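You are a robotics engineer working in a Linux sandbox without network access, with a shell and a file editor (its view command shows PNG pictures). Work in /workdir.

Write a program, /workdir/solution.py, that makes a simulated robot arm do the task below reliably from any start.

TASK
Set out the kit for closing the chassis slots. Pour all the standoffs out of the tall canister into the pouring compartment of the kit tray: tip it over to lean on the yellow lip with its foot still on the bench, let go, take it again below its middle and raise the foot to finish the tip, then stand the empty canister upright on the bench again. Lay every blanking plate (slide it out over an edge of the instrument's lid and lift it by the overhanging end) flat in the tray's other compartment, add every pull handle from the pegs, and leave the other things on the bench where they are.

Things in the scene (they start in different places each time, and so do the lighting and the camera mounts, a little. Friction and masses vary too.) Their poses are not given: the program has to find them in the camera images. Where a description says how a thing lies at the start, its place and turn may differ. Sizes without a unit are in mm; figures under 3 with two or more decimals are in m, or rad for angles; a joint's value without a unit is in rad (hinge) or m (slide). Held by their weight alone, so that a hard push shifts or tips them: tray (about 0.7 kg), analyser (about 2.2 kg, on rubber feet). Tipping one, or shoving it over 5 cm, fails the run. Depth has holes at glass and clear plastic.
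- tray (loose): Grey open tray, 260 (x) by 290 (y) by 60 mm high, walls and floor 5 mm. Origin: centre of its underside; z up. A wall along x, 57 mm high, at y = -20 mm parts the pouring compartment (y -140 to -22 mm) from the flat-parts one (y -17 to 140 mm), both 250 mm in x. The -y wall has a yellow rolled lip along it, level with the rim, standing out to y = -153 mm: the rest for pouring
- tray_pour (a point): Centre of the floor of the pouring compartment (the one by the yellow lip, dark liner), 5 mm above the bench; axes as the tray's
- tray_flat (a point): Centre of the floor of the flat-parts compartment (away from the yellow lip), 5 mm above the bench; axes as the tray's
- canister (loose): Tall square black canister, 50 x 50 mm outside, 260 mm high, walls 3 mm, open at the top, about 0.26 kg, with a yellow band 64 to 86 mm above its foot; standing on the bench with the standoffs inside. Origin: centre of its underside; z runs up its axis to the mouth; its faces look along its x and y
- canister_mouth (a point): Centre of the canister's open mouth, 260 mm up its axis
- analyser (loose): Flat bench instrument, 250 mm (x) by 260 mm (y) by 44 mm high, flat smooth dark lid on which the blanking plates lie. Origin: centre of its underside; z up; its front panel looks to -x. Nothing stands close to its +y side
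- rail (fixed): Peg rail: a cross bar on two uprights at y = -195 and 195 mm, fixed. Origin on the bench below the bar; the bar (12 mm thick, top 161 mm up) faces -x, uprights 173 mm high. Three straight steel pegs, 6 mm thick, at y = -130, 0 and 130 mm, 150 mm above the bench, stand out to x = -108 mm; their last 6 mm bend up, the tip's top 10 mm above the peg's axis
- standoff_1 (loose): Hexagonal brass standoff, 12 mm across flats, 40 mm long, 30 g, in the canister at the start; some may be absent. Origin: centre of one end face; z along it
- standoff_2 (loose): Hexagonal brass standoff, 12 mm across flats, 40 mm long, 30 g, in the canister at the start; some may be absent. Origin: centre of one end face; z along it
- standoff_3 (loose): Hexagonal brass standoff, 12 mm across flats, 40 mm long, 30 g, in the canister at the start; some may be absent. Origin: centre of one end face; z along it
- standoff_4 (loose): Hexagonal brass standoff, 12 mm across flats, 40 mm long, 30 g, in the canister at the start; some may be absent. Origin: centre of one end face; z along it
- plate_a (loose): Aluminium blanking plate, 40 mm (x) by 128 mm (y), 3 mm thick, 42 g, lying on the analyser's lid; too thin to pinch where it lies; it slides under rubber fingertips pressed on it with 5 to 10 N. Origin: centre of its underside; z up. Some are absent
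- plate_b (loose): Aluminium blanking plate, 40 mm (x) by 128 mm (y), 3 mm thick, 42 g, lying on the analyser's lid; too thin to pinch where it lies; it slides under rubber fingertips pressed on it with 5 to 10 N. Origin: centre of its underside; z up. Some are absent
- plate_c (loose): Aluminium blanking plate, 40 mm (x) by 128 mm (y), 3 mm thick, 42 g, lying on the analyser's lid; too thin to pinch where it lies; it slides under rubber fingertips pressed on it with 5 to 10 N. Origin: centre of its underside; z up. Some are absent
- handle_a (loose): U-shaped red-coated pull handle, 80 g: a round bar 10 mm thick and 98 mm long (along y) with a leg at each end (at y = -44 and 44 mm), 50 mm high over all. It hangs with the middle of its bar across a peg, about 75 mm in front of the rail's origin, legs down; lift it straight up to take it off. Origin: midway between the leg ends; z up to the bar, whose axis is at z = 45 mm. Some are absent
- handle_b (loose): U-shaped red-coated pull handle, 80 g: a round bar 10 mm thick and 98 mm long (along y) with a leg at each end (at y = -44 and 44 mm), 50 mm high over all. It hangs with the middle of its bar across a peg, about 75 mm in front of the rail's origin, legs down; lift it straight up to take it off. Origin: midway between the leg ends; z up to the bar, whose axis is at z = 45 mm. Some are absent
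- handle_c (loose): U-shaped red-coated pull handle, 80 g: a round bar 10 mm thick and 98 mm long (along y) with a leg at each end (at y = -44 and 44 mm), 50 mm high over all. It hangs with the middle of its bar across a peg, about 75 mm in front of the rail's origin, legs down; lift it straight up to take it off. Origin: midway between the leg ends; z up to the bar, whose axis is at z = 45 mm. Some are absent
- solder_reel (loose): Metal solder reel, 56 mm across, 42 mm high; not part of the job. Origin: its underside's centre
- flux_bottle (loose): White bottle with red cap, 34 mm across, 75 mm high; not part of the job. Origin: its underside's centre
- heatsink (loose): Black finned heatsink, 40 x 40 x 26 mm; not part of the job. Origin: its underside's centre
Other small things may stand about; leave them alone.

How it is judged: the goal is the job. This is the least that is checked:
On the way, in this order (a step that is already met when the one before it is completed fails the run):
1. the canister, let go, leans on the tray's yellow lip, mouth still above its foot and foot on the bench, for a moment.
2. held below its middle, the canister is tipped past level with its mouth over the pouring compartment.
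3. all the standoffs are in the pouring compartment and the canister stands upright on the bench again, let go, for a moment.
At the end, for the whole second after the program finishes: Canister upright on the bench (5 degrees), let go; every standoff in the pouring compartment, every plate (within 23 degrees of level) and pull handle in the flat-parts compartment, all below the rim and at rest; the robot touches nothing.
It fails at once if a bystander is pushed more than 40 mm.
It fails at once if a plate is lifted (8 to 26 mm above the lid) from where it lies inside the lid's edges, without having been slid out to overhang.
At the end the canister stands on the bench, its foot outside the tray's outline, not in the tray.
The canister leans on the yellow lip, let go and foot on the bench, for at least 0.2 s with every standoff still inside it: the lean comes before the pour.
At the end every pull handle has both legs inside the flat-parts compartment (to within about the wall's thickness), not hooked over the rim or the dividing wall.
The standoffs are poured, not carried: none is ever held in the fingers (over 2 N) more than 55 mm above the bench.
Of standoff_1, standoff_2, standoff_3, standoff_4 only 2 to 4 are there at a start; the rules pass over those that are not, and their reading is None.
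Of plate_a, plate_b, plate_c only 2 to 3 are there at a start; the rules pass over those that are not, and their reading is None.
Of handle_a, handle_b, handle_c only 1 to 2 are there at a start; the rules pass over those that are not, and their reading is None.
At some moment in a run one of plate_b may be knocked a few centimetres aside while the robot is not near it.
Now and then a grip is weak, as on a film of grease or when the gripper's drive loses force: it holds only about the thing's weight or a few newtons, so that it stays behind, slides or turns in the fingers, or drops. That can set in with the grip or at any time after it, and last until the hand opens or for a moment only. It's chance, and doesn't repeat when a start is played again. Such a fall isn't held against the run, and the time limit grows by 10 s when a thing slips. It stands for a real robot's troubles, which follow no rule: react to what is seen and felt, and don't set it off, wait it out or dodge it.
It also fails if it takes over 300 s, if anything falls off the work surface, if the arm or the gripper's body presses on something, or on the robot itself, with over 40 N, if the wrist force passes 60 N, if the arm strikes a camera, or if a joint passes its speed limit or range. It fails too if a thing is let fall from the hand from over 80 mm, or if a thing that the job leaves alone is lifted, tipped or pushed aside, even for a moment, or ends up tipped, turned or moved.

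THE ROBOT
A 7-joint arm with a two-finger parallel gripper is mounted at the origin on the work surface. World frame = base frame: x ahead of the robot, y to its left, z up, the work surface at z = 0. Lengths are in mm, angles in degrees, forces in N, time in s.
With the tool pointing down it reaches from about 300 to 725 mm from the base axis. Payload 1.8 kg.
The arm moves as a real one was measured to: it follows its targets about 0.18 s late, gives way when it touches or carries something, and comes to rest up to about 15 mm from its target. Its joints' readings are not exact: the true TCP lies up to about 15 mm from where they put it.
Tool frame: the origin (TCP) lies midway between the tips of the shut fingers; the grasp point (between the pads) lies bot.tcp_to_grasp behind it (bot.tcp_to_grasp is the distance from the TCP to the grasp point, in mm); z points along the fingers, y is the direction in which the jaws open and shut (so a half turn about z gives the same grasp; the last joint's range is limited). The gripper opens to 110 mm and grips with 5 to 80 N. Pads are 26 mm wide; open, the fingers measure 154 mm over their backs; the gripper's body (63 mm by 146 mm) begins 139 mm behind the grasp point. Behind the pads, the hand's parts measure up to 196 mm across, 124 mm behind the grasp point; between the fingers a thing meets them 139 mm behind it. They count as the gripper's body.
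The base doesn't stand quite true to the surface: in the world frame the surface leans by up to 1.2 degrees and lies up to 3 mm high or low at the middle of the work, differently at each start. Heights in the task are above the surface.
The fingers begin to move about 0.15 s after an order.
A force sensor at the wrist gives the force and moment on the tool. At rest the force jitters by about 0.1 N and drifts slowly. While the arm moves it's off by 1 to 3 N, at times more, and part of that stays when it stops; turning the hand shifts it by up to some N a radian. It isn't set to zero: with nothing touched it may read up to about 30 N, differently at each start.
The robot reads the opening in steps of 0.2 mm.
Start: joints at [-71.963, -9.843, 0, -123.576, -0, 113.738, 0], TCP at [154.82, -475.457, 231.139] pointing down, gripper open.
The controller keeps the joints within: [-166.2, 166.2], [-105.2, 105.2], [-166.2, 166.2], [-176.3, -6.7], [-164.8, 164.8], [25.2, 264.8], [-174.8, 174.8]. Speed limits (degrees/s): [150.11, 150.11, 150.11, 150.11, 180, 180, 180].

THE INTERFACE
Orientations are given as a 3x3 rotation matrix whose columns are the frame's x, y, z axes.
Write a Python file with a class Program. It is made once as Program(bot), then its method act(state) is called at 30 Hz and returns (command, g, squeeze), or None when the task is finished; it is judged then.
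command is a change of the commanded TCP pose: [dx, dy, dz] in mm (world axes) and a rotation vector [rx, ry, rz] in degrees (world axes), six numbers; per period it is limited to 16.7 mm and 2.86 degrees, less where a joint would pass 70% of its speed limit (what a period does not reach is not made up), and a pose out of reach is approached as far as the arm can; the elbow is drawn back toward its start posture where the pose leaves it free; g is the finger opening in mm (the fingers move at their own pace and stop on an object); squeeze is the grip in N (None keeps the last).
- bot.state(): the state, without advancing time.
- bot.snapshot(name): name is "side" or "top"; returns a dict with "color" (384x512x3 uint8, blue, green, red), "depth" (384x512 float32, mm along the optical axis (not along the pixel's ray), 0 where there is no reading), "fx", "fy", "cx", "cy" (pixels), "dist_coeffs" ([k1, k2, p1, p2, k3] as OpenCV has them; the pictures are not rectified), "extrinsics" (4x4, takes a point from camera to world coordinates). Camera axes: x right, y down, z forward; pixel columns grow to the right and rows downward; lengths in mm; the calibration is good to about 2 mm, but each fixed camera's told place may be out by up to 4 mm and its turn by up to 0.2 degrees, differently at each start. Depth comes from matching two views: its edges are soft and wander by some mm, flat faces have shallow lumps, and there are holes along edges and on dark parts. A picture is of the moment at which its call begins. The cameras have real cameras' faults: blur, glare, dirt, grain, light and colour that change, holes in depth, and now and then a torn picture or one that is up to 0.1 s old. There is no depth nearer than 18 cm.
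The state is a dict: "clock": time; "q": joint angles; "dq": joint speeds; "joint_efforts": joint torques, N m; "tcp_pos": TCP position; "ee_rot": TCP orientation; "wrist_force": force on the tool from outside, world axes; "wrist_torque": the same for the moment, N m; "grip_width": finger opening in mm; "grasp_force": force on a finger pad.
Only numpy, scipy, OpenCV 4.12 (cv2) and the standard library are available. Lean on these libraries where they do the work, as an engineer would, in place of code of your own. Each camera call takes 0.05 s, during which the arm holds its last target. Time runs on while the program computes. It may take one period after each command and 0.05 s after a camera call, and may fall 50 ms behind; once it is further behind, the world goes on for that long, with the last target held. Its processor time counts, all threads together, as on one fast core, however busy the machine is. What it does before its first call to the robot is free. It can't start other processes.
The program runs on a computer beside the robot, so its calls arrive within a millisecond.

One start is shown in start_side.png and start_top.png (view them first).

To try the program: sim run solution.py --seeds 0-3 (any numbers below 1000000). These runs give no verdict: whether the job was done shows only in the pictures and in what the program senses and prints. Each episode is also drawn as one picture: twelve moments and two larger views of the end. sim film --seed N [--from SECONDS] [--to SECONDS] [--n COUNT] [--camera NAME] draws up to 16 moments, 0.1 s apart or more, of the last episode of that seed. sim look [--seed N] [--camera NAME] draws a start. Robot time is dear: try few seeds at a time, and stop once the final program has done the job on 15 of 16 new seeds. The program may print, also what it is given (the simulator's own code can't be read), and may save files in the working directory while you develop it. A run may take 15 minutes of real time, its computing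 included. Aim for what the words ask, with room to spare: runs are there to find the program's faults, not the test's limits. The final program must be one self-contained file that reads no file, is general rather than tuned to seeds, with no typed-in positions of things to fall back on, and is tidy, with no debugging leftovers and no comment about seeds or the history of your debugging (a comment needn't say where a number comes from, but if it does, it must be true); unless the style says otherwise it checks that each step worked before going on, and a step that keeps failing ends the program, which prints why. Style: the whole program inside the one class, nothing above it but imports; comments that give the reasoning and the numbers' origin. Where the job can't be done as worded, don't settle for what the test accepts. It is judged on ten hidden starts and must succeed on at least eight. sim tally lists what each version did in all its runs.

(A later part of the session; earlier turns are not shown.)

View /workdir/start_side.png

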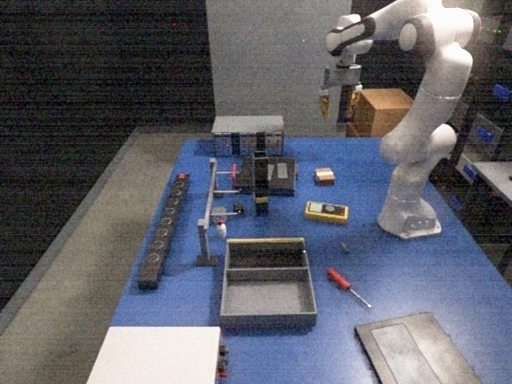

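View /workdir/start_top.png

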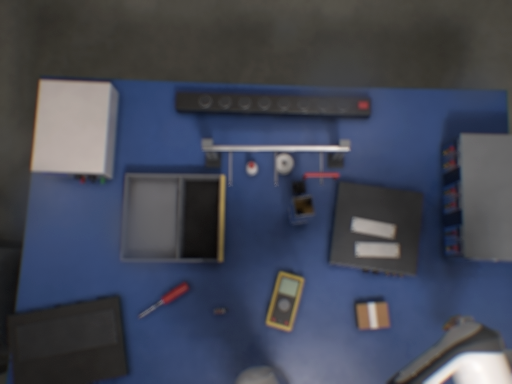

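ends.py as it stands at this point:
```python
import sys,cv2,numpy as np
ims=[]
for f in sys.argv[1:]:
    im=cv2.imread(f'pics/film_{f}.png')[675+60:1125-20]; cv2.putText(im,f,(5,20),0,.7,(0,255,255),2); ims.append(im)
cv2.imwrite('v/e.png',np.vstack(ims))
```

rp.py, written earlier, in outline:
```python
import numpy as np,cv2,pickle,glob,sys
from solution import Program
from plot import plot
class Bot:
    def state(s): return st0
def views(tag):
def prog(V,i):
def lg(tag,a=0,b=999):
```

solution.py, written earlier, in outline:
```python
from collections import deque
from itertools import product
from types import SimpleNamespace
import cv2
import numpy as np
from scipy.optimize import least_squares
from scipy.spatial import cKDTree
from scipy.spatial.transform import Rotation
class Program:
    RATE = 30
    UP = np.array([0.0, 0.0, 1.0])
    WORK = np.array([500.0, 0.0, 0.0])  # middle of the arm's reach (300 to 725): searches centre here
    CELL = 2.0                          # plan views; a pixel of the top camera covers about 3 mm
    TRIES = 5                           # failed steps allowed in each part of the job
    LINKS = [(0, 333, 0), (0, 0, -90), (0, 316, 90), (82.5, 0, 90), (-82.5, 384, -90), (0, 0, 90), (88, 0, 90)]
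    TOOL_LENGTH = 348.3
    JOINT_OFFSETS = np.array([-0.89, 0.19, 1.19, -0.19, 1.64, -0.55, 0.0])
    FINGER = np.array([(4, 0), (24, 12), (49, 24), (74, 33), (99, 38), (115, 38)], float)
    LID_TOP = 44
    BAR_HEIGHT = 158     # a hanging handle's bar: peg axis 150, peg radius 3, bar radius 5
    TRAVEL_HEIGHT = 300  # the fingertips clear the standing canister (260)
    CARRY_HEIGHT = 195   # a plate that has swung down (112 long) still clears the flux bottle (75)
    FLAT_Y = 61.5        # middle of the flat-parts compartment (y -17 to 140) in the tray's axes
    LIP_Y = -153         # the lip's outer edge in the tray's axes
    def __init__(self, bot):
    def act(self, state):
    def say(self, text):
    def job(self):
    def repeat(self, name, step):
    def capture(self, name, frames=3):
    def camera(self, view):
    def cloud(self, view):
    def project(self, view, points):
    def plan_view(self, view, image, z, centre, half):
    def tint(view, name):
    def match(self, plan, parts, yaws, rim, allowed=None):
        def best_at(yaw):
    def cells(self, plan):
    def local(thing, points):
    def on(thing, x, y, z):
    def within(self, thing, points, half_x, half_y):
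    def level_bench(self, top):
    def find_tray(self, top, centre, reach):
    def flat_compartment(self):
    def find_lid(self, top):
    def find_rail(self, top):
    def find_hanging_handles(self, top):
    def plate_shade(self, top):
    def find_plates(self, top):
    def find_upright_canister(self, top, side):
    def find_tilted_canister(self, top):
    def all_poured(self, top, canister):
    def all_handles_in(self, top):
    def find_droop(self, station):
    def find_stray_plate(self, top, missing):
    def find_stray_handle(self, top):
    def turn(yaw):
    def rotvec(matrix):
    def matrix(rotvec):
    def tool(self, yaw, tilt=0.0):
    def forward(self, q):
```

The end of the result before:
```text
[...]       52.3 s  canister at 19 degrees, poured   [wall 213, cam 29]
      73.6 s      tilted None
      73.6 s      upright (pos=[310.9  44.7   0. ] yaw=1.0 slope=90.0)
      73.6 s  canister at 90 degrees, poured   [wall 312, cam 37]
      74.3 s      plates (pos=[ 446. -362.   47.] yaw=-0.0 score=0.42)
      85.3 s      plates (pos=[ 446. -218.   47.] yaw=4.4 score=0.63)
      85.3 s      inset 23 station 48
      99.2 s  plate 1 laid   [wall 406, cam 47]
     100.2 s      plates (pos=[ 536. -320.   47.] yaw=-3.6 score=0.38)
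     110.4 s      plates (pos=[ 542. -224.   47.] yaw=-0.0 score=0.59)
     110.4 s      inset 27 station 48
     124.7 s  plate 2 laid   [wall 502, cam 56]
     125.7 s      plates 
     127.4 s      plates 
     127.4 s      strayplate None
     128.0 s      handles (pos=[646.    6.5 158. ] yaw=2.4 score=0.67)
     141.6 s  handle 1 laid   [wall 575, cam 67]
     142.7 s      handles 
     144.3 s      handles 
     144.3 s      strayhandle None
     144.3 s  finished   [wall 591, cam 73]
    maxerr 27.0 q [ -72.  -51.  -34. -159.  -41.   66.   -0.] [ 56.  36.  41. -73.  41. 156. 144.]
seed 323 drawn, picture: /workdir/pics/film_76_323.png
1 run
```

```bash
cd /workdir; python3 ends.py 78_202 75_315 77_320 76_323; sim tally | tail -1; sim film --seed 320 --from 53.5 --to 57.5 --n 12 --camera side; python3 -c "
from rp import *
lg('r80325',52,58)"
```

View /workdir/v/e.png

View /workdir/v/p.png

```text
The program as it stands hasn't run.
picture: /workdir/pics/part_9_320.png
```

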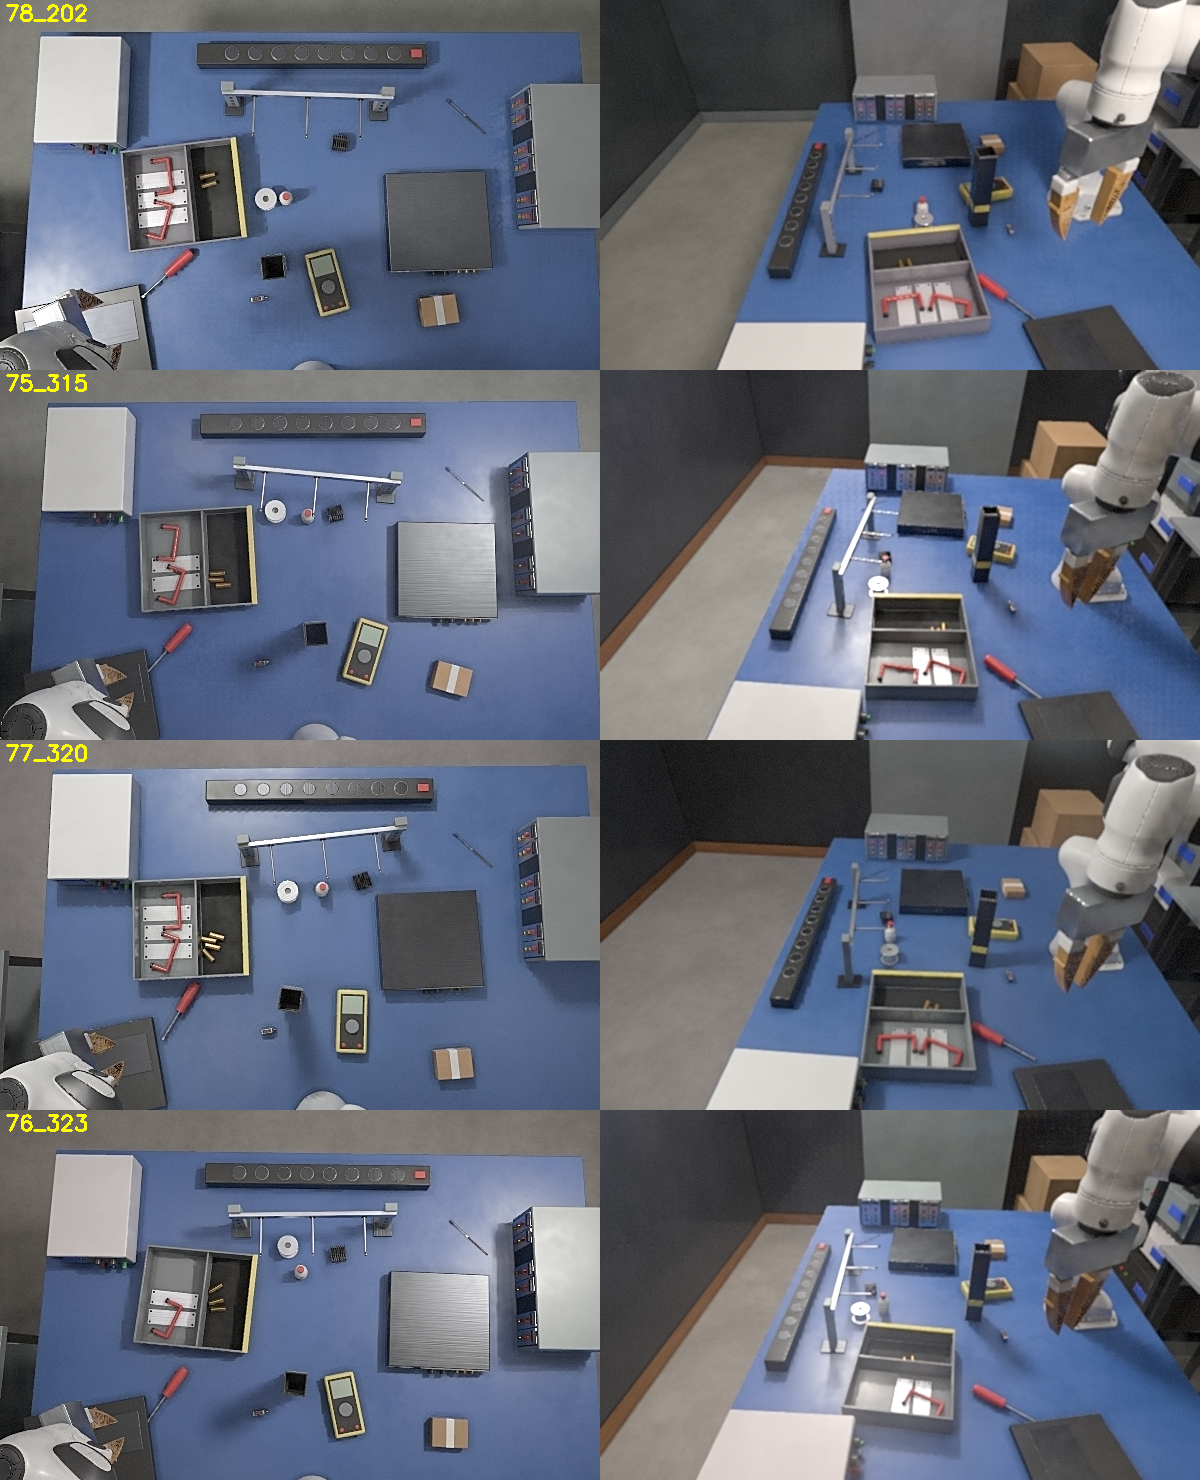

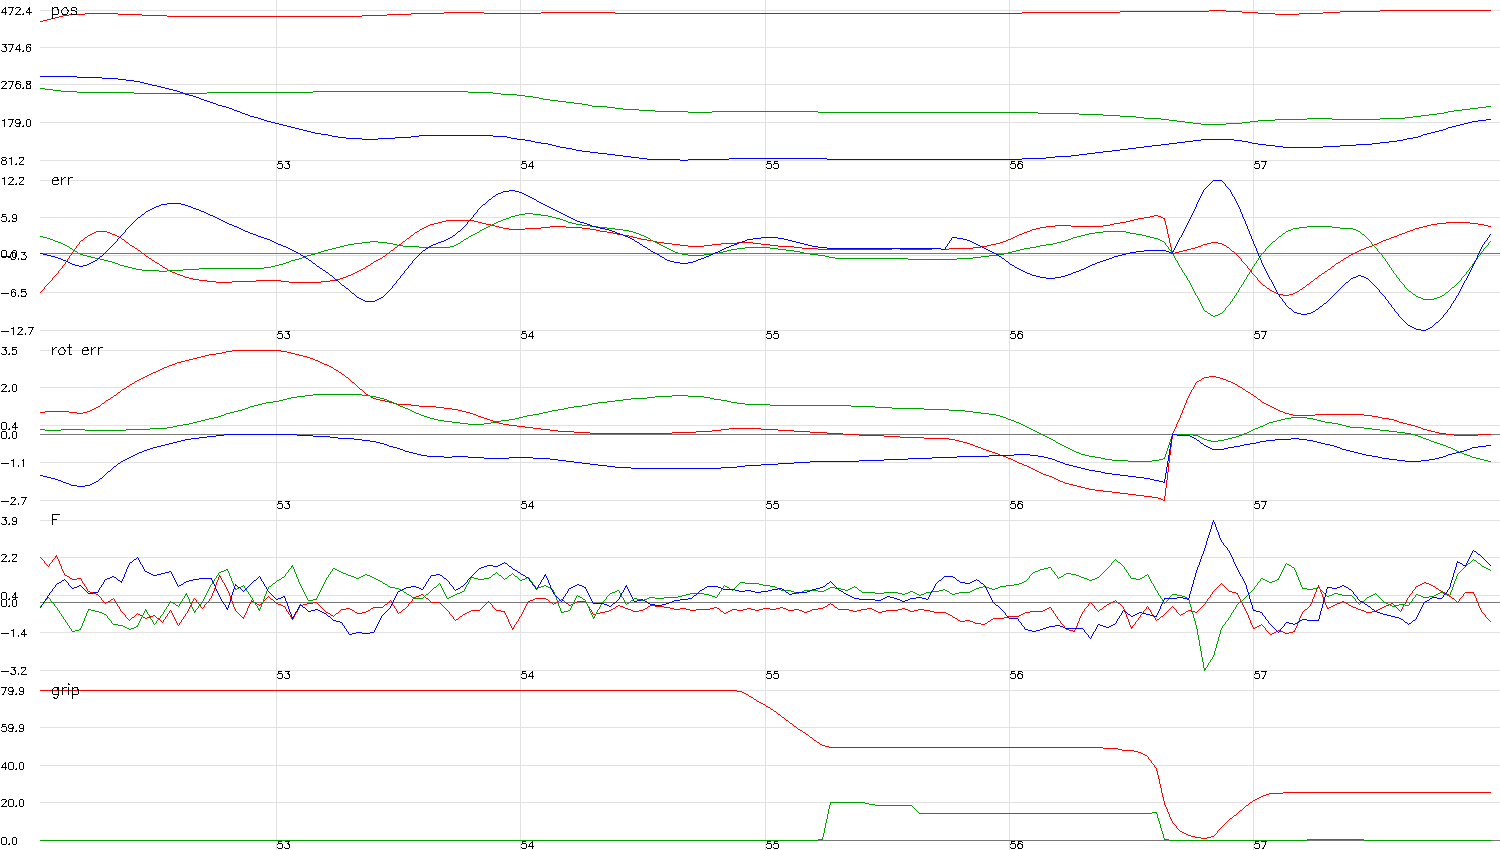

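```bash
cd /workdir; cat dev.py - > devA.py <<'E'

Dev = Program
class Program(Dev):
    def job(s):
        yield from s.survey()
        yield from s.repeat("canister", lambda: s.canister_step(False))
        for bar,side in zip(s.hanging,(1,-1)):
            s.opening=0.
            yield from s.travel(s.on(bar,-30,30*side,146),s.tool(s.rail.yaw)); yield from s.settle()
            yield from s.move(s.on(bar,6,30*side,146),speed=30); yield from s.wait(.3)
            yield from s.move(s.on(bar,-20,30*side,190),speed=80)
        try: yield from s.repeat("handles", s.handle_step)
        except RuntimeError as e: s.say(str(e))
E
sim run devA.py --seeds 203 > oA.txt 2>&1 & sim run solution.py --seeds 206-208; wait; cat oA.txt | cut -c1-200; nproc
```

```text
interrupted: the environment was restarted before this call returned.
```

Call bash:
```json
{"restart": true}
```

```bash
cd /workdir; pgrep -af "sim " | head; cat src/a_head.py src/b_vision.py src/c_motion.py src/d_task.py | cmp - solution.py && cat solution.py dbg_tail.py | cmp - dev.py && echo same; python3 -c "import solution"; grep -n -i "seed\|pickle\|open(\|debug\|plate_contrast" solution.py; grep -n "^[^ ]" solution.py; timeout 30 sim tally | tail -7; ls -t pics | head -6; cut -c1-200 oA.txt
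```

```text
same
1:from collections import deque
2:from itertools import product
3:from types import SimpleNamespace
5:import cv2
6:import numpy as np
7:from scipy.optimize import least_squares
8:from scipy.spatial import cKDTree
9:from scipy.spatial.transform import Rotation
12:class Program:
version 15, devA.py: 1 runs, on seeds 5; peak wrist force 14 N, highest fall 24 mm, largest shift of a thing to be left alone 0 mm
version 16, solution.py: 3 runs, on seeds 200-202; peak wrist force 14 N, highest fall 37 mm, largest shift of a thing to be left alone 0 mm
version 17, solution.py: 4 runs, on seeds 202-205; peak wrist force 20 N, highest fall 47 mm, largest shift of a thing to be left alone 0 mm
version 18, rec.py: 25 runs, on seeds 202,300-323; peak wrist force 0 N, highest fall 0 mm, largest shift of a thing to be left alone 0 mm
version 19, dev.py: 4 runs, on seeds 202,315,320,323; peak wrist force 14 N, highest fall 30 mm, largest shift of a thing to be left alone 0 mm
version 20, devA.py: 1 runs, on seeds 203; peak wrist force 8 N, highest fall 2 mm, largest shift of a thing to be left alone 0 mm
version 21, solution.py as it stands: 3 runs, on seeds 206-208; peak wrist force 14 N, highest fall 37 mm, largest shift of a thing to be left alone 0 mm
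film_79_203.png
part_9_320.png
film_77_320.png
film_78_202.png
film_75_315.png
film_76_323.png
seed 203: ran (80.03 s, 1.61 s of it while the program computed)
  peaks (forces smoothed over 0.04 s; joint_speed as a share of its limit): {'wrist_N': 8.25, 'joint_speed': 0.39}
  printed:
    TAG runs/r55865
       7.4 s  hand-eye fit from 4 views; top camera moved [-1.3 -5.7  2.6]   [wall 50, cam 32]
       7.4 s      handles (pos=[600.2 -13.9 158. ] yaw=6.0 score=0.71) (pos=[ 615.1 -145.4  158. ] yaw=4.8 score=0.68)
       7.4 s      plates (pos=[ 430. -328.   47.] yaw=6.8 score=0.68) (pos=[ 490. -338.   47.] yaw=-0.0 score=0.7) (pos=[ 560. -298.   47.] yaw=8.8 score=0.7)
       7.4 s      upright (pos=[464.4 -42.2   0. ] yaw=-12.4 slope=90.0)
       7.4 s      tray [436. 284.   0.] -4 lid [ 490. -324.   44.] 5 park [310.  30.   0.]
       7.4 s  found 3 plates and 2 handles   [wall 55, cam 32]
      12.4 s      touch z 3.1
      12.4 s  canister at 90 degrees, not poured   [wall 69, cam 32]
      17.9 s      grip 49.0 force 20 z 207
      22.4 s      touch z 206.7
      26.1 s      tilted None
      26.1 s      upright (pos=[314.1  32.2   0. ] yaw=-12.5 slope=90.0)
      26.1 s  canister at 90 degrees, not poured   [wall 123, cam 42]
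      41.5 s      handles (pos=[634.2   8.1 158. ] yaw=33.6 score=0.34) (pos=[ 617.1 -145.4  158. ] yaw=78.0 score=0.64)
      47.1 s  handles: the fingers closed to 0 mm, not 10; trying again   [wall 178, cam 45]
      50.9 s      handles (pos=[640.2   6.1 158. ] yaw=42.0 score=0.42) (pos=[ 617.1 -145.4  158. ] yaw=78.0 score=0.63)
      54.8 s  handles: the hand met something; trying again   [wall 199, cam 48]
      58.9 s      handles (pos=[640.2   6.1 158. ] yaw=42.0 score=0.42) (pos=[ 617.1 -145.4  158. ] yaw=78.0 score=0.63)
      62.8 s  handles: the hand met something; trying again   [wall 220, cam 51]
      66.9 s      handles (pos=[640.2   6.1 158. ] yaw=42.0 score=0.42) (pos=[ 617.1 -145.4  158. ] yaw=78.0 score=0.63)
      70.7 s  handles: the hand met something; trying again   [wall 243, cam 55]
      74.8 s      handles (pos=[640.2   6.1 158. ] yaw=42.0 score=0.42) (pos=[ 617.1 -145.4  158. ] yaw=78.0 score=0.63)
      78.7 s  handles: the hand met something   [wall 265, cam 57]
seed 203 drawn, picture: /workdir/pics/film_79_203.png
1 run
```

```bash
cd /workdir; grep -l "seed 206" /tmp/bash_jobs.*/*/stdout 2>/dev/null | head -3 | xargs -r cat | cut -c1-160; ls pics | grep "20[678]"; for s in 206 207 208; do timeout 40 sim film --seed $s --from 0 --to 300 --n 4 --camera top; done
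```

View /workdir/pics/film_79_203.png

```text
picture: /workdir/pics/part_10_206.png
picture: /workdir/pics/part_11_207.png
picture: /workdir/pics/part_12_208.png
```

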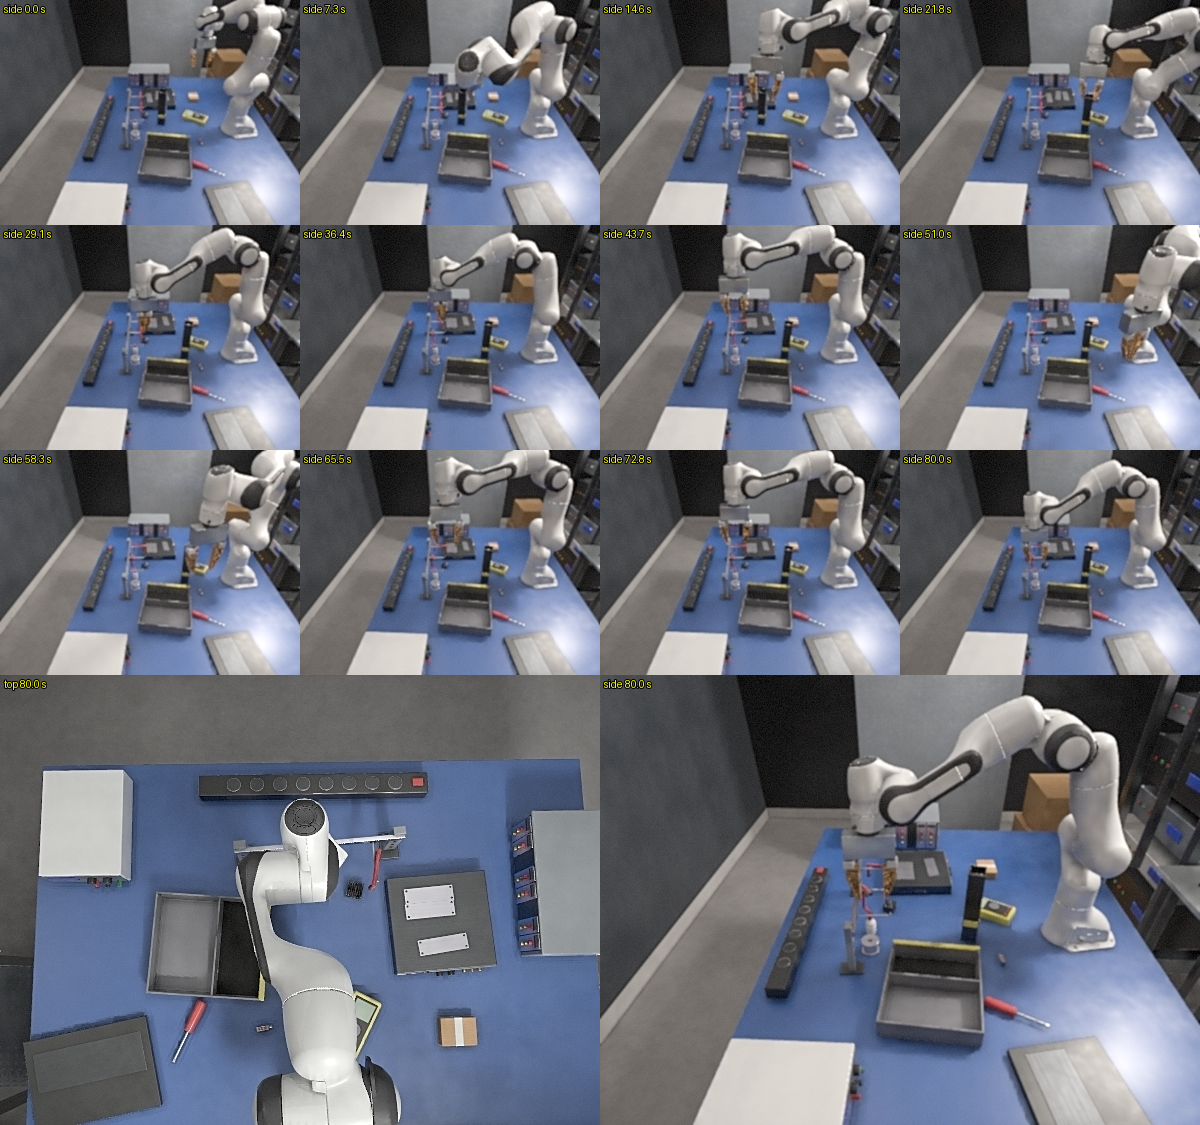

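View /workdir/pics/part_10_206.png

View /workdir/pics/part_11_207.png

View /workdir/pics/part_12_208.png

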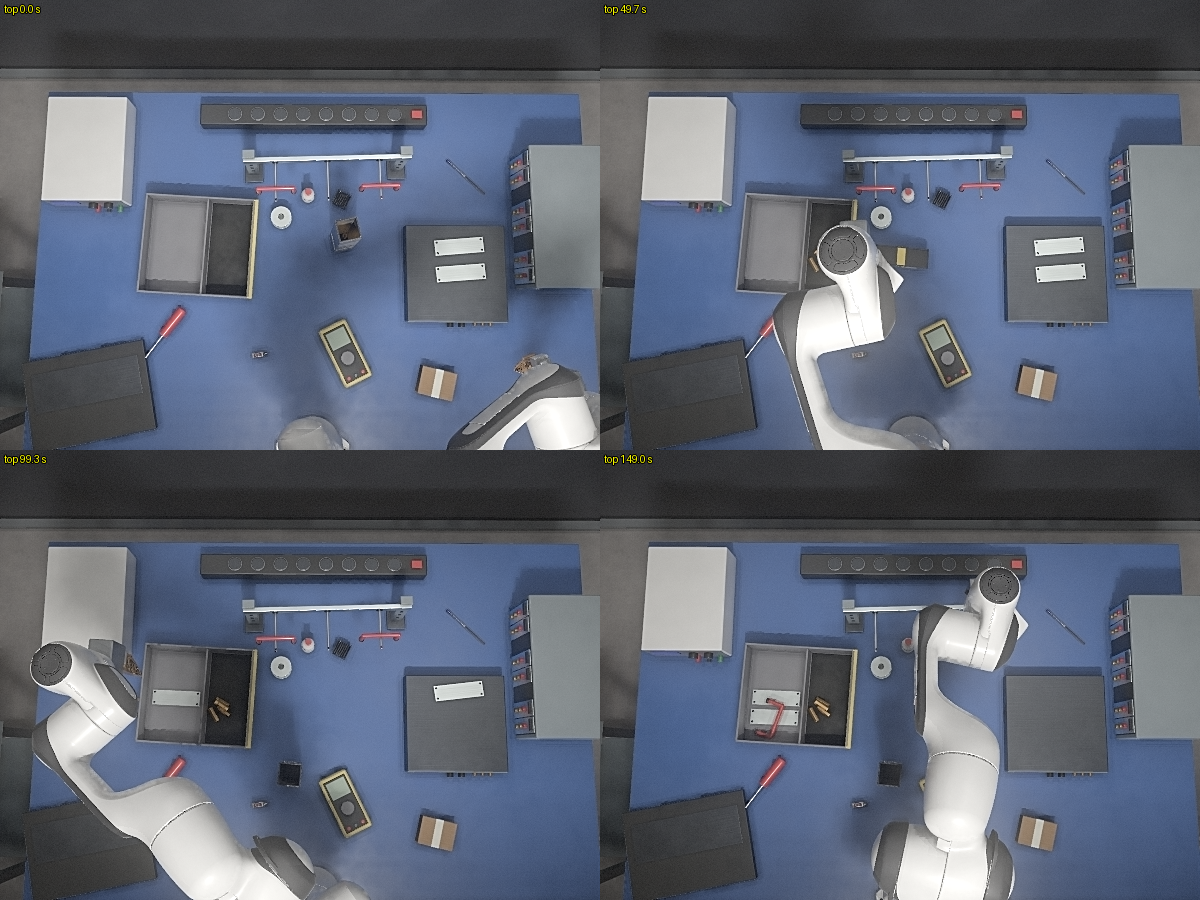

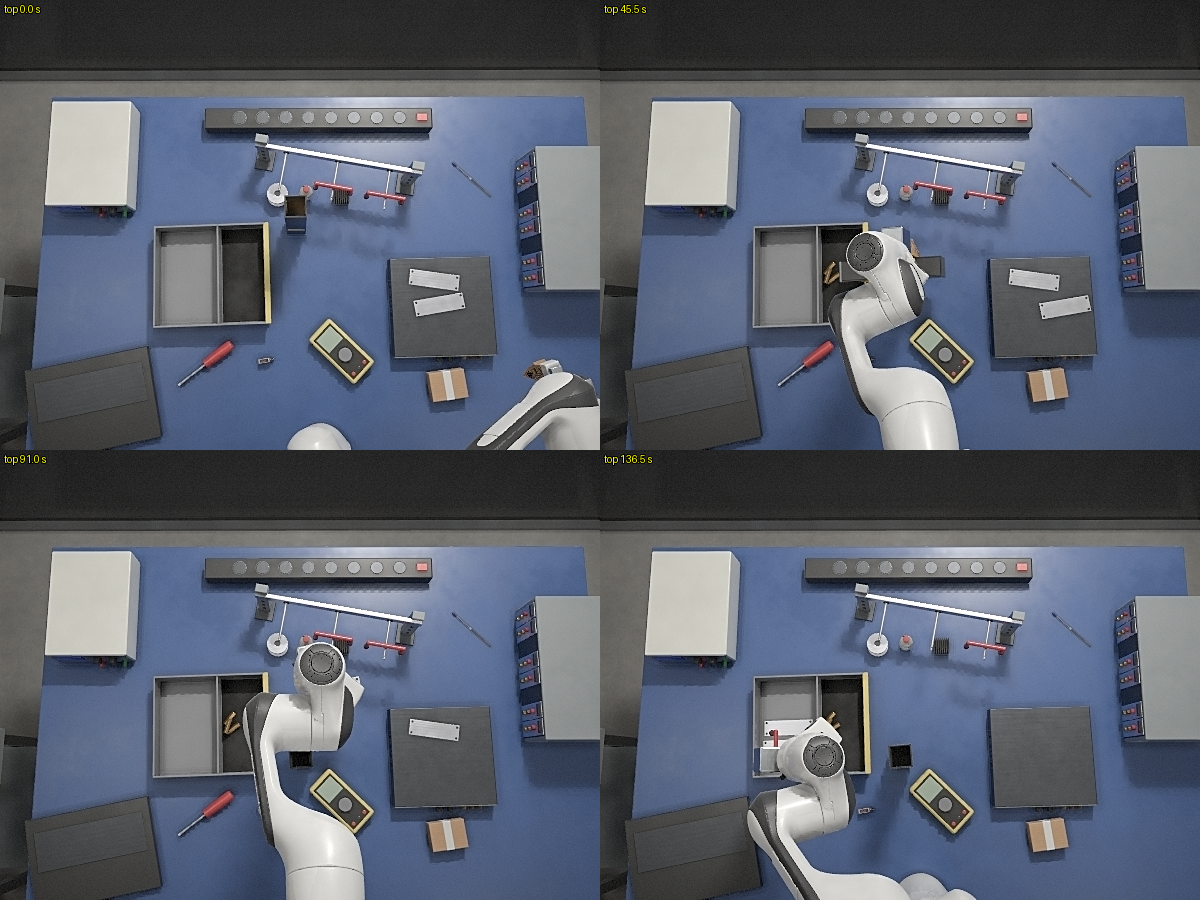

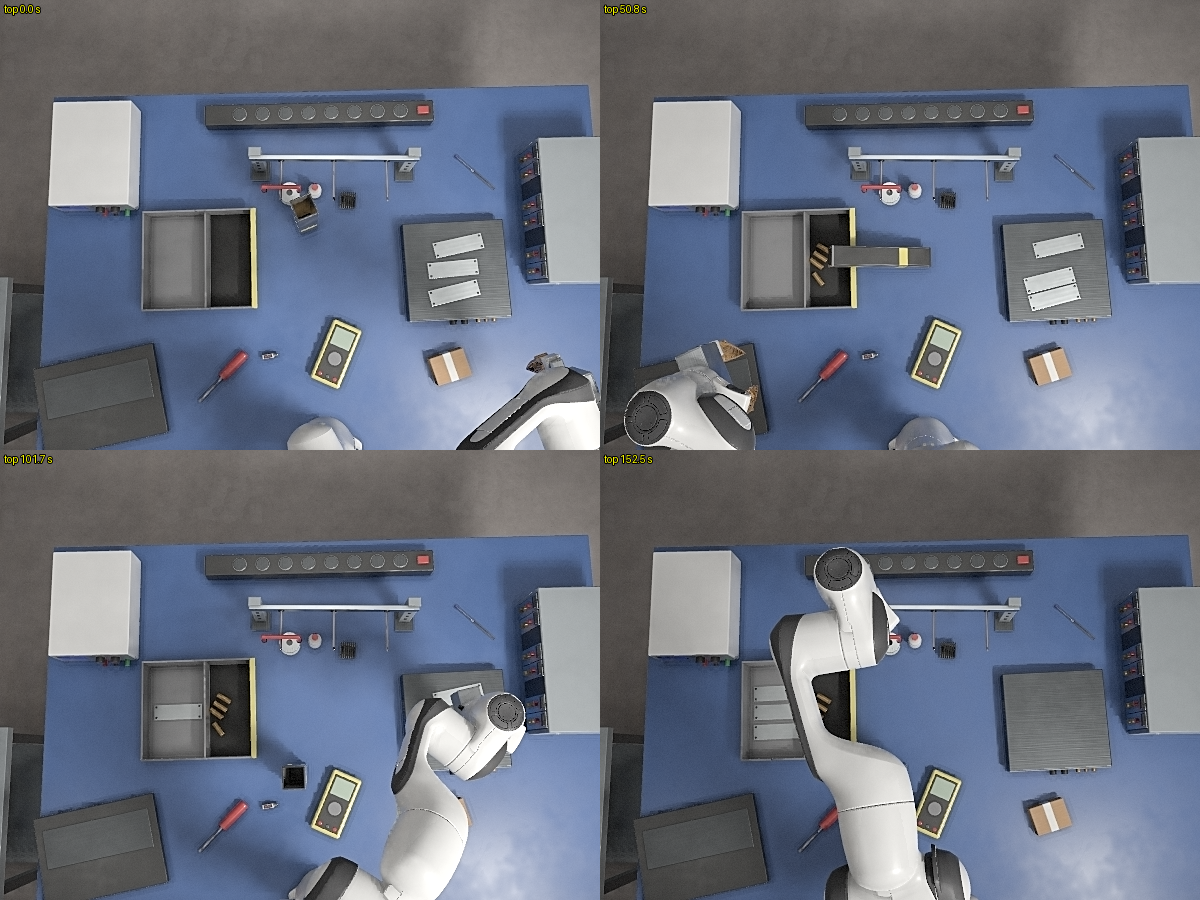

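```bash
cd /workdir; for s in 206 207 208; do timeout 720 sim run solution.py --seeds $s > o$s.txt 2>&1 & done; wait; cat o206.txt o207.txt o208.txt | cut -c1-140; L=$(cat o206.txt o207.txt o208.txt | grep -o "film_[0-9_]*" | sed 's/film_//'); rm -f v/e.png; [ -n "$L" ] && python3 ends.py $L; timeout 15 sim tally | tail -1
```

View /workdir/v/e.png

```text
seed 206: ran (160.56 s, 3.16 s of it while the program computed)
  peaks (forces smoothed over 0.04 s; joint_speed as a share of its limit): {'wrist_N': 14.51, 'joint_speed': 0.55}
  printed:
       7.4 s  hand-eye fit from 4 views; top camera moved [-1.5 -1.4  2.6]
       7.4 s  found 2 plates and 2 handles
      12.2 s  the best place to pour is -10 mm along the lip, with 33 mm of room
      12.2 s  canister at 90 degrees, not poured
      18.3 s  the grip feels weak (6 of 20 N); taking it again
      31.1 s  canister at 20 degrees, not poured
      51.9 s  canister at 19 degrees, poured
      73.0 s  canister at 90 degrees, poured
      99.2 s  plate 1 laid
     125.9 s  plate 2 laid
     142.0 s  handle 1 laid
     156.4 s  handle 2 laid
     159.1 s  finished
seed 206 drawn, picture: /workdir/pics/film_85_206.png
1 run
seed 207: ran (159.22 s, 3.42 s of it while the program computed)
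  peaks (forces smoothed over 0.04 s; joint_speed as a share of its limit): {'wrist_N': 14.84, 'joint_speed': 0.51}
  printed:
       7.4 s  hand-eye fit from 4 views; top camera moved [ 0.7 -1.   2.2]
       7.4 s  found 2 plates and 2 handles
      12.6 s  the best place to pour is 0 mm along the lip, with 79 mm of room
      12.6 s  canister at 90 degrees, not poured
      30.4 s  canister at 20 degrees, not poured
      51.0 s  canister at 19 degrees, poured
      71.3 s  canister at 90 degrees, poured
      97.7 s  plate 1 laid
     122.9 s  plate 2 laid
     140.1 s  handle 1 laid
     154.9 s  handle 2 laid
     157.7 s  finished
seed 207 drawn, picture: /workdir/pics/film_83_207.png
1 run
seed 208: ran (169.27 s, 4.26 s of it while the program computed)
  peaks (forces smoothed over 0.04 s; joint_speed as a share of its limit): {'wrist_N': 8.84, 'joint_speed': 0.49}
  printed:
       7.4 s  hand-eye fit from 3 views; top camera moved [-0.4 -2.2  0.5]
       7.4 s  found 3 plates and 1 handles
      12.7 s  the best place to pour is 0 mm along the lip, with 44 mm of room
      12.7 s  canister at 90 degrees, not poured
      30.5 s  canister at 20 degrees, not poured
      51.5 s  canister at 18 degrees, poured
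      71.4 s  canister at 90 degrees, poured
      96.8 s  plate 1 laid
     122.4 s  plate 2 laid
     147.8 s  plate 3 laid
     164.9 s  handle 1 laid
     167.8 s  finished
seed 208 drawn, picture: /workdir/pics/film_84_208.png
1 run
version 21, solution.py as it stands: 6 runs, on seeds 206-208; peak wrist force 15 N, highest fall 37 mm, largest shift of a thing to be left alone 0 mm
```

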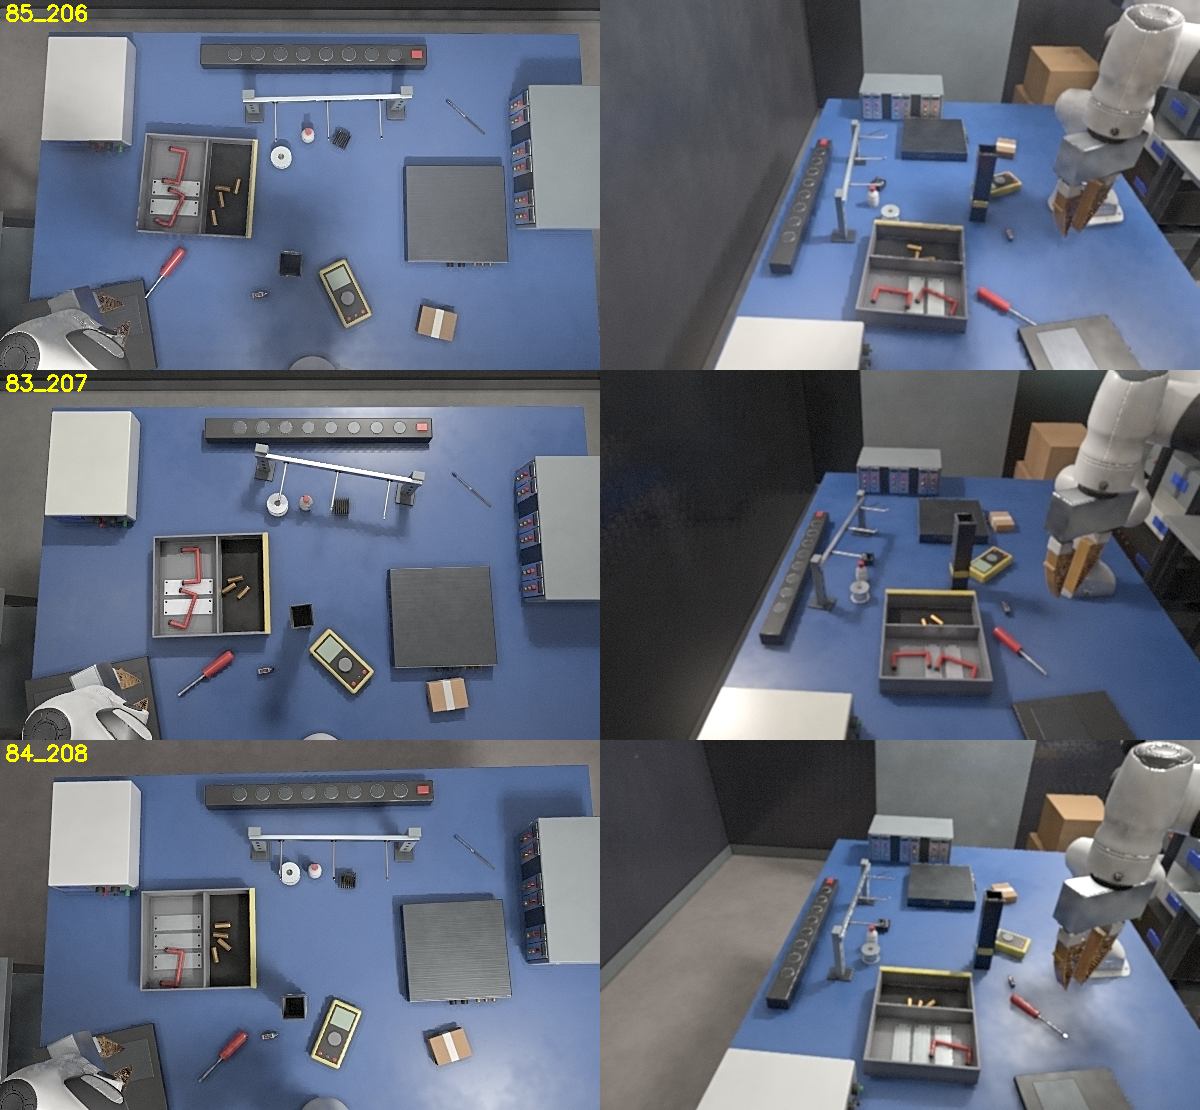

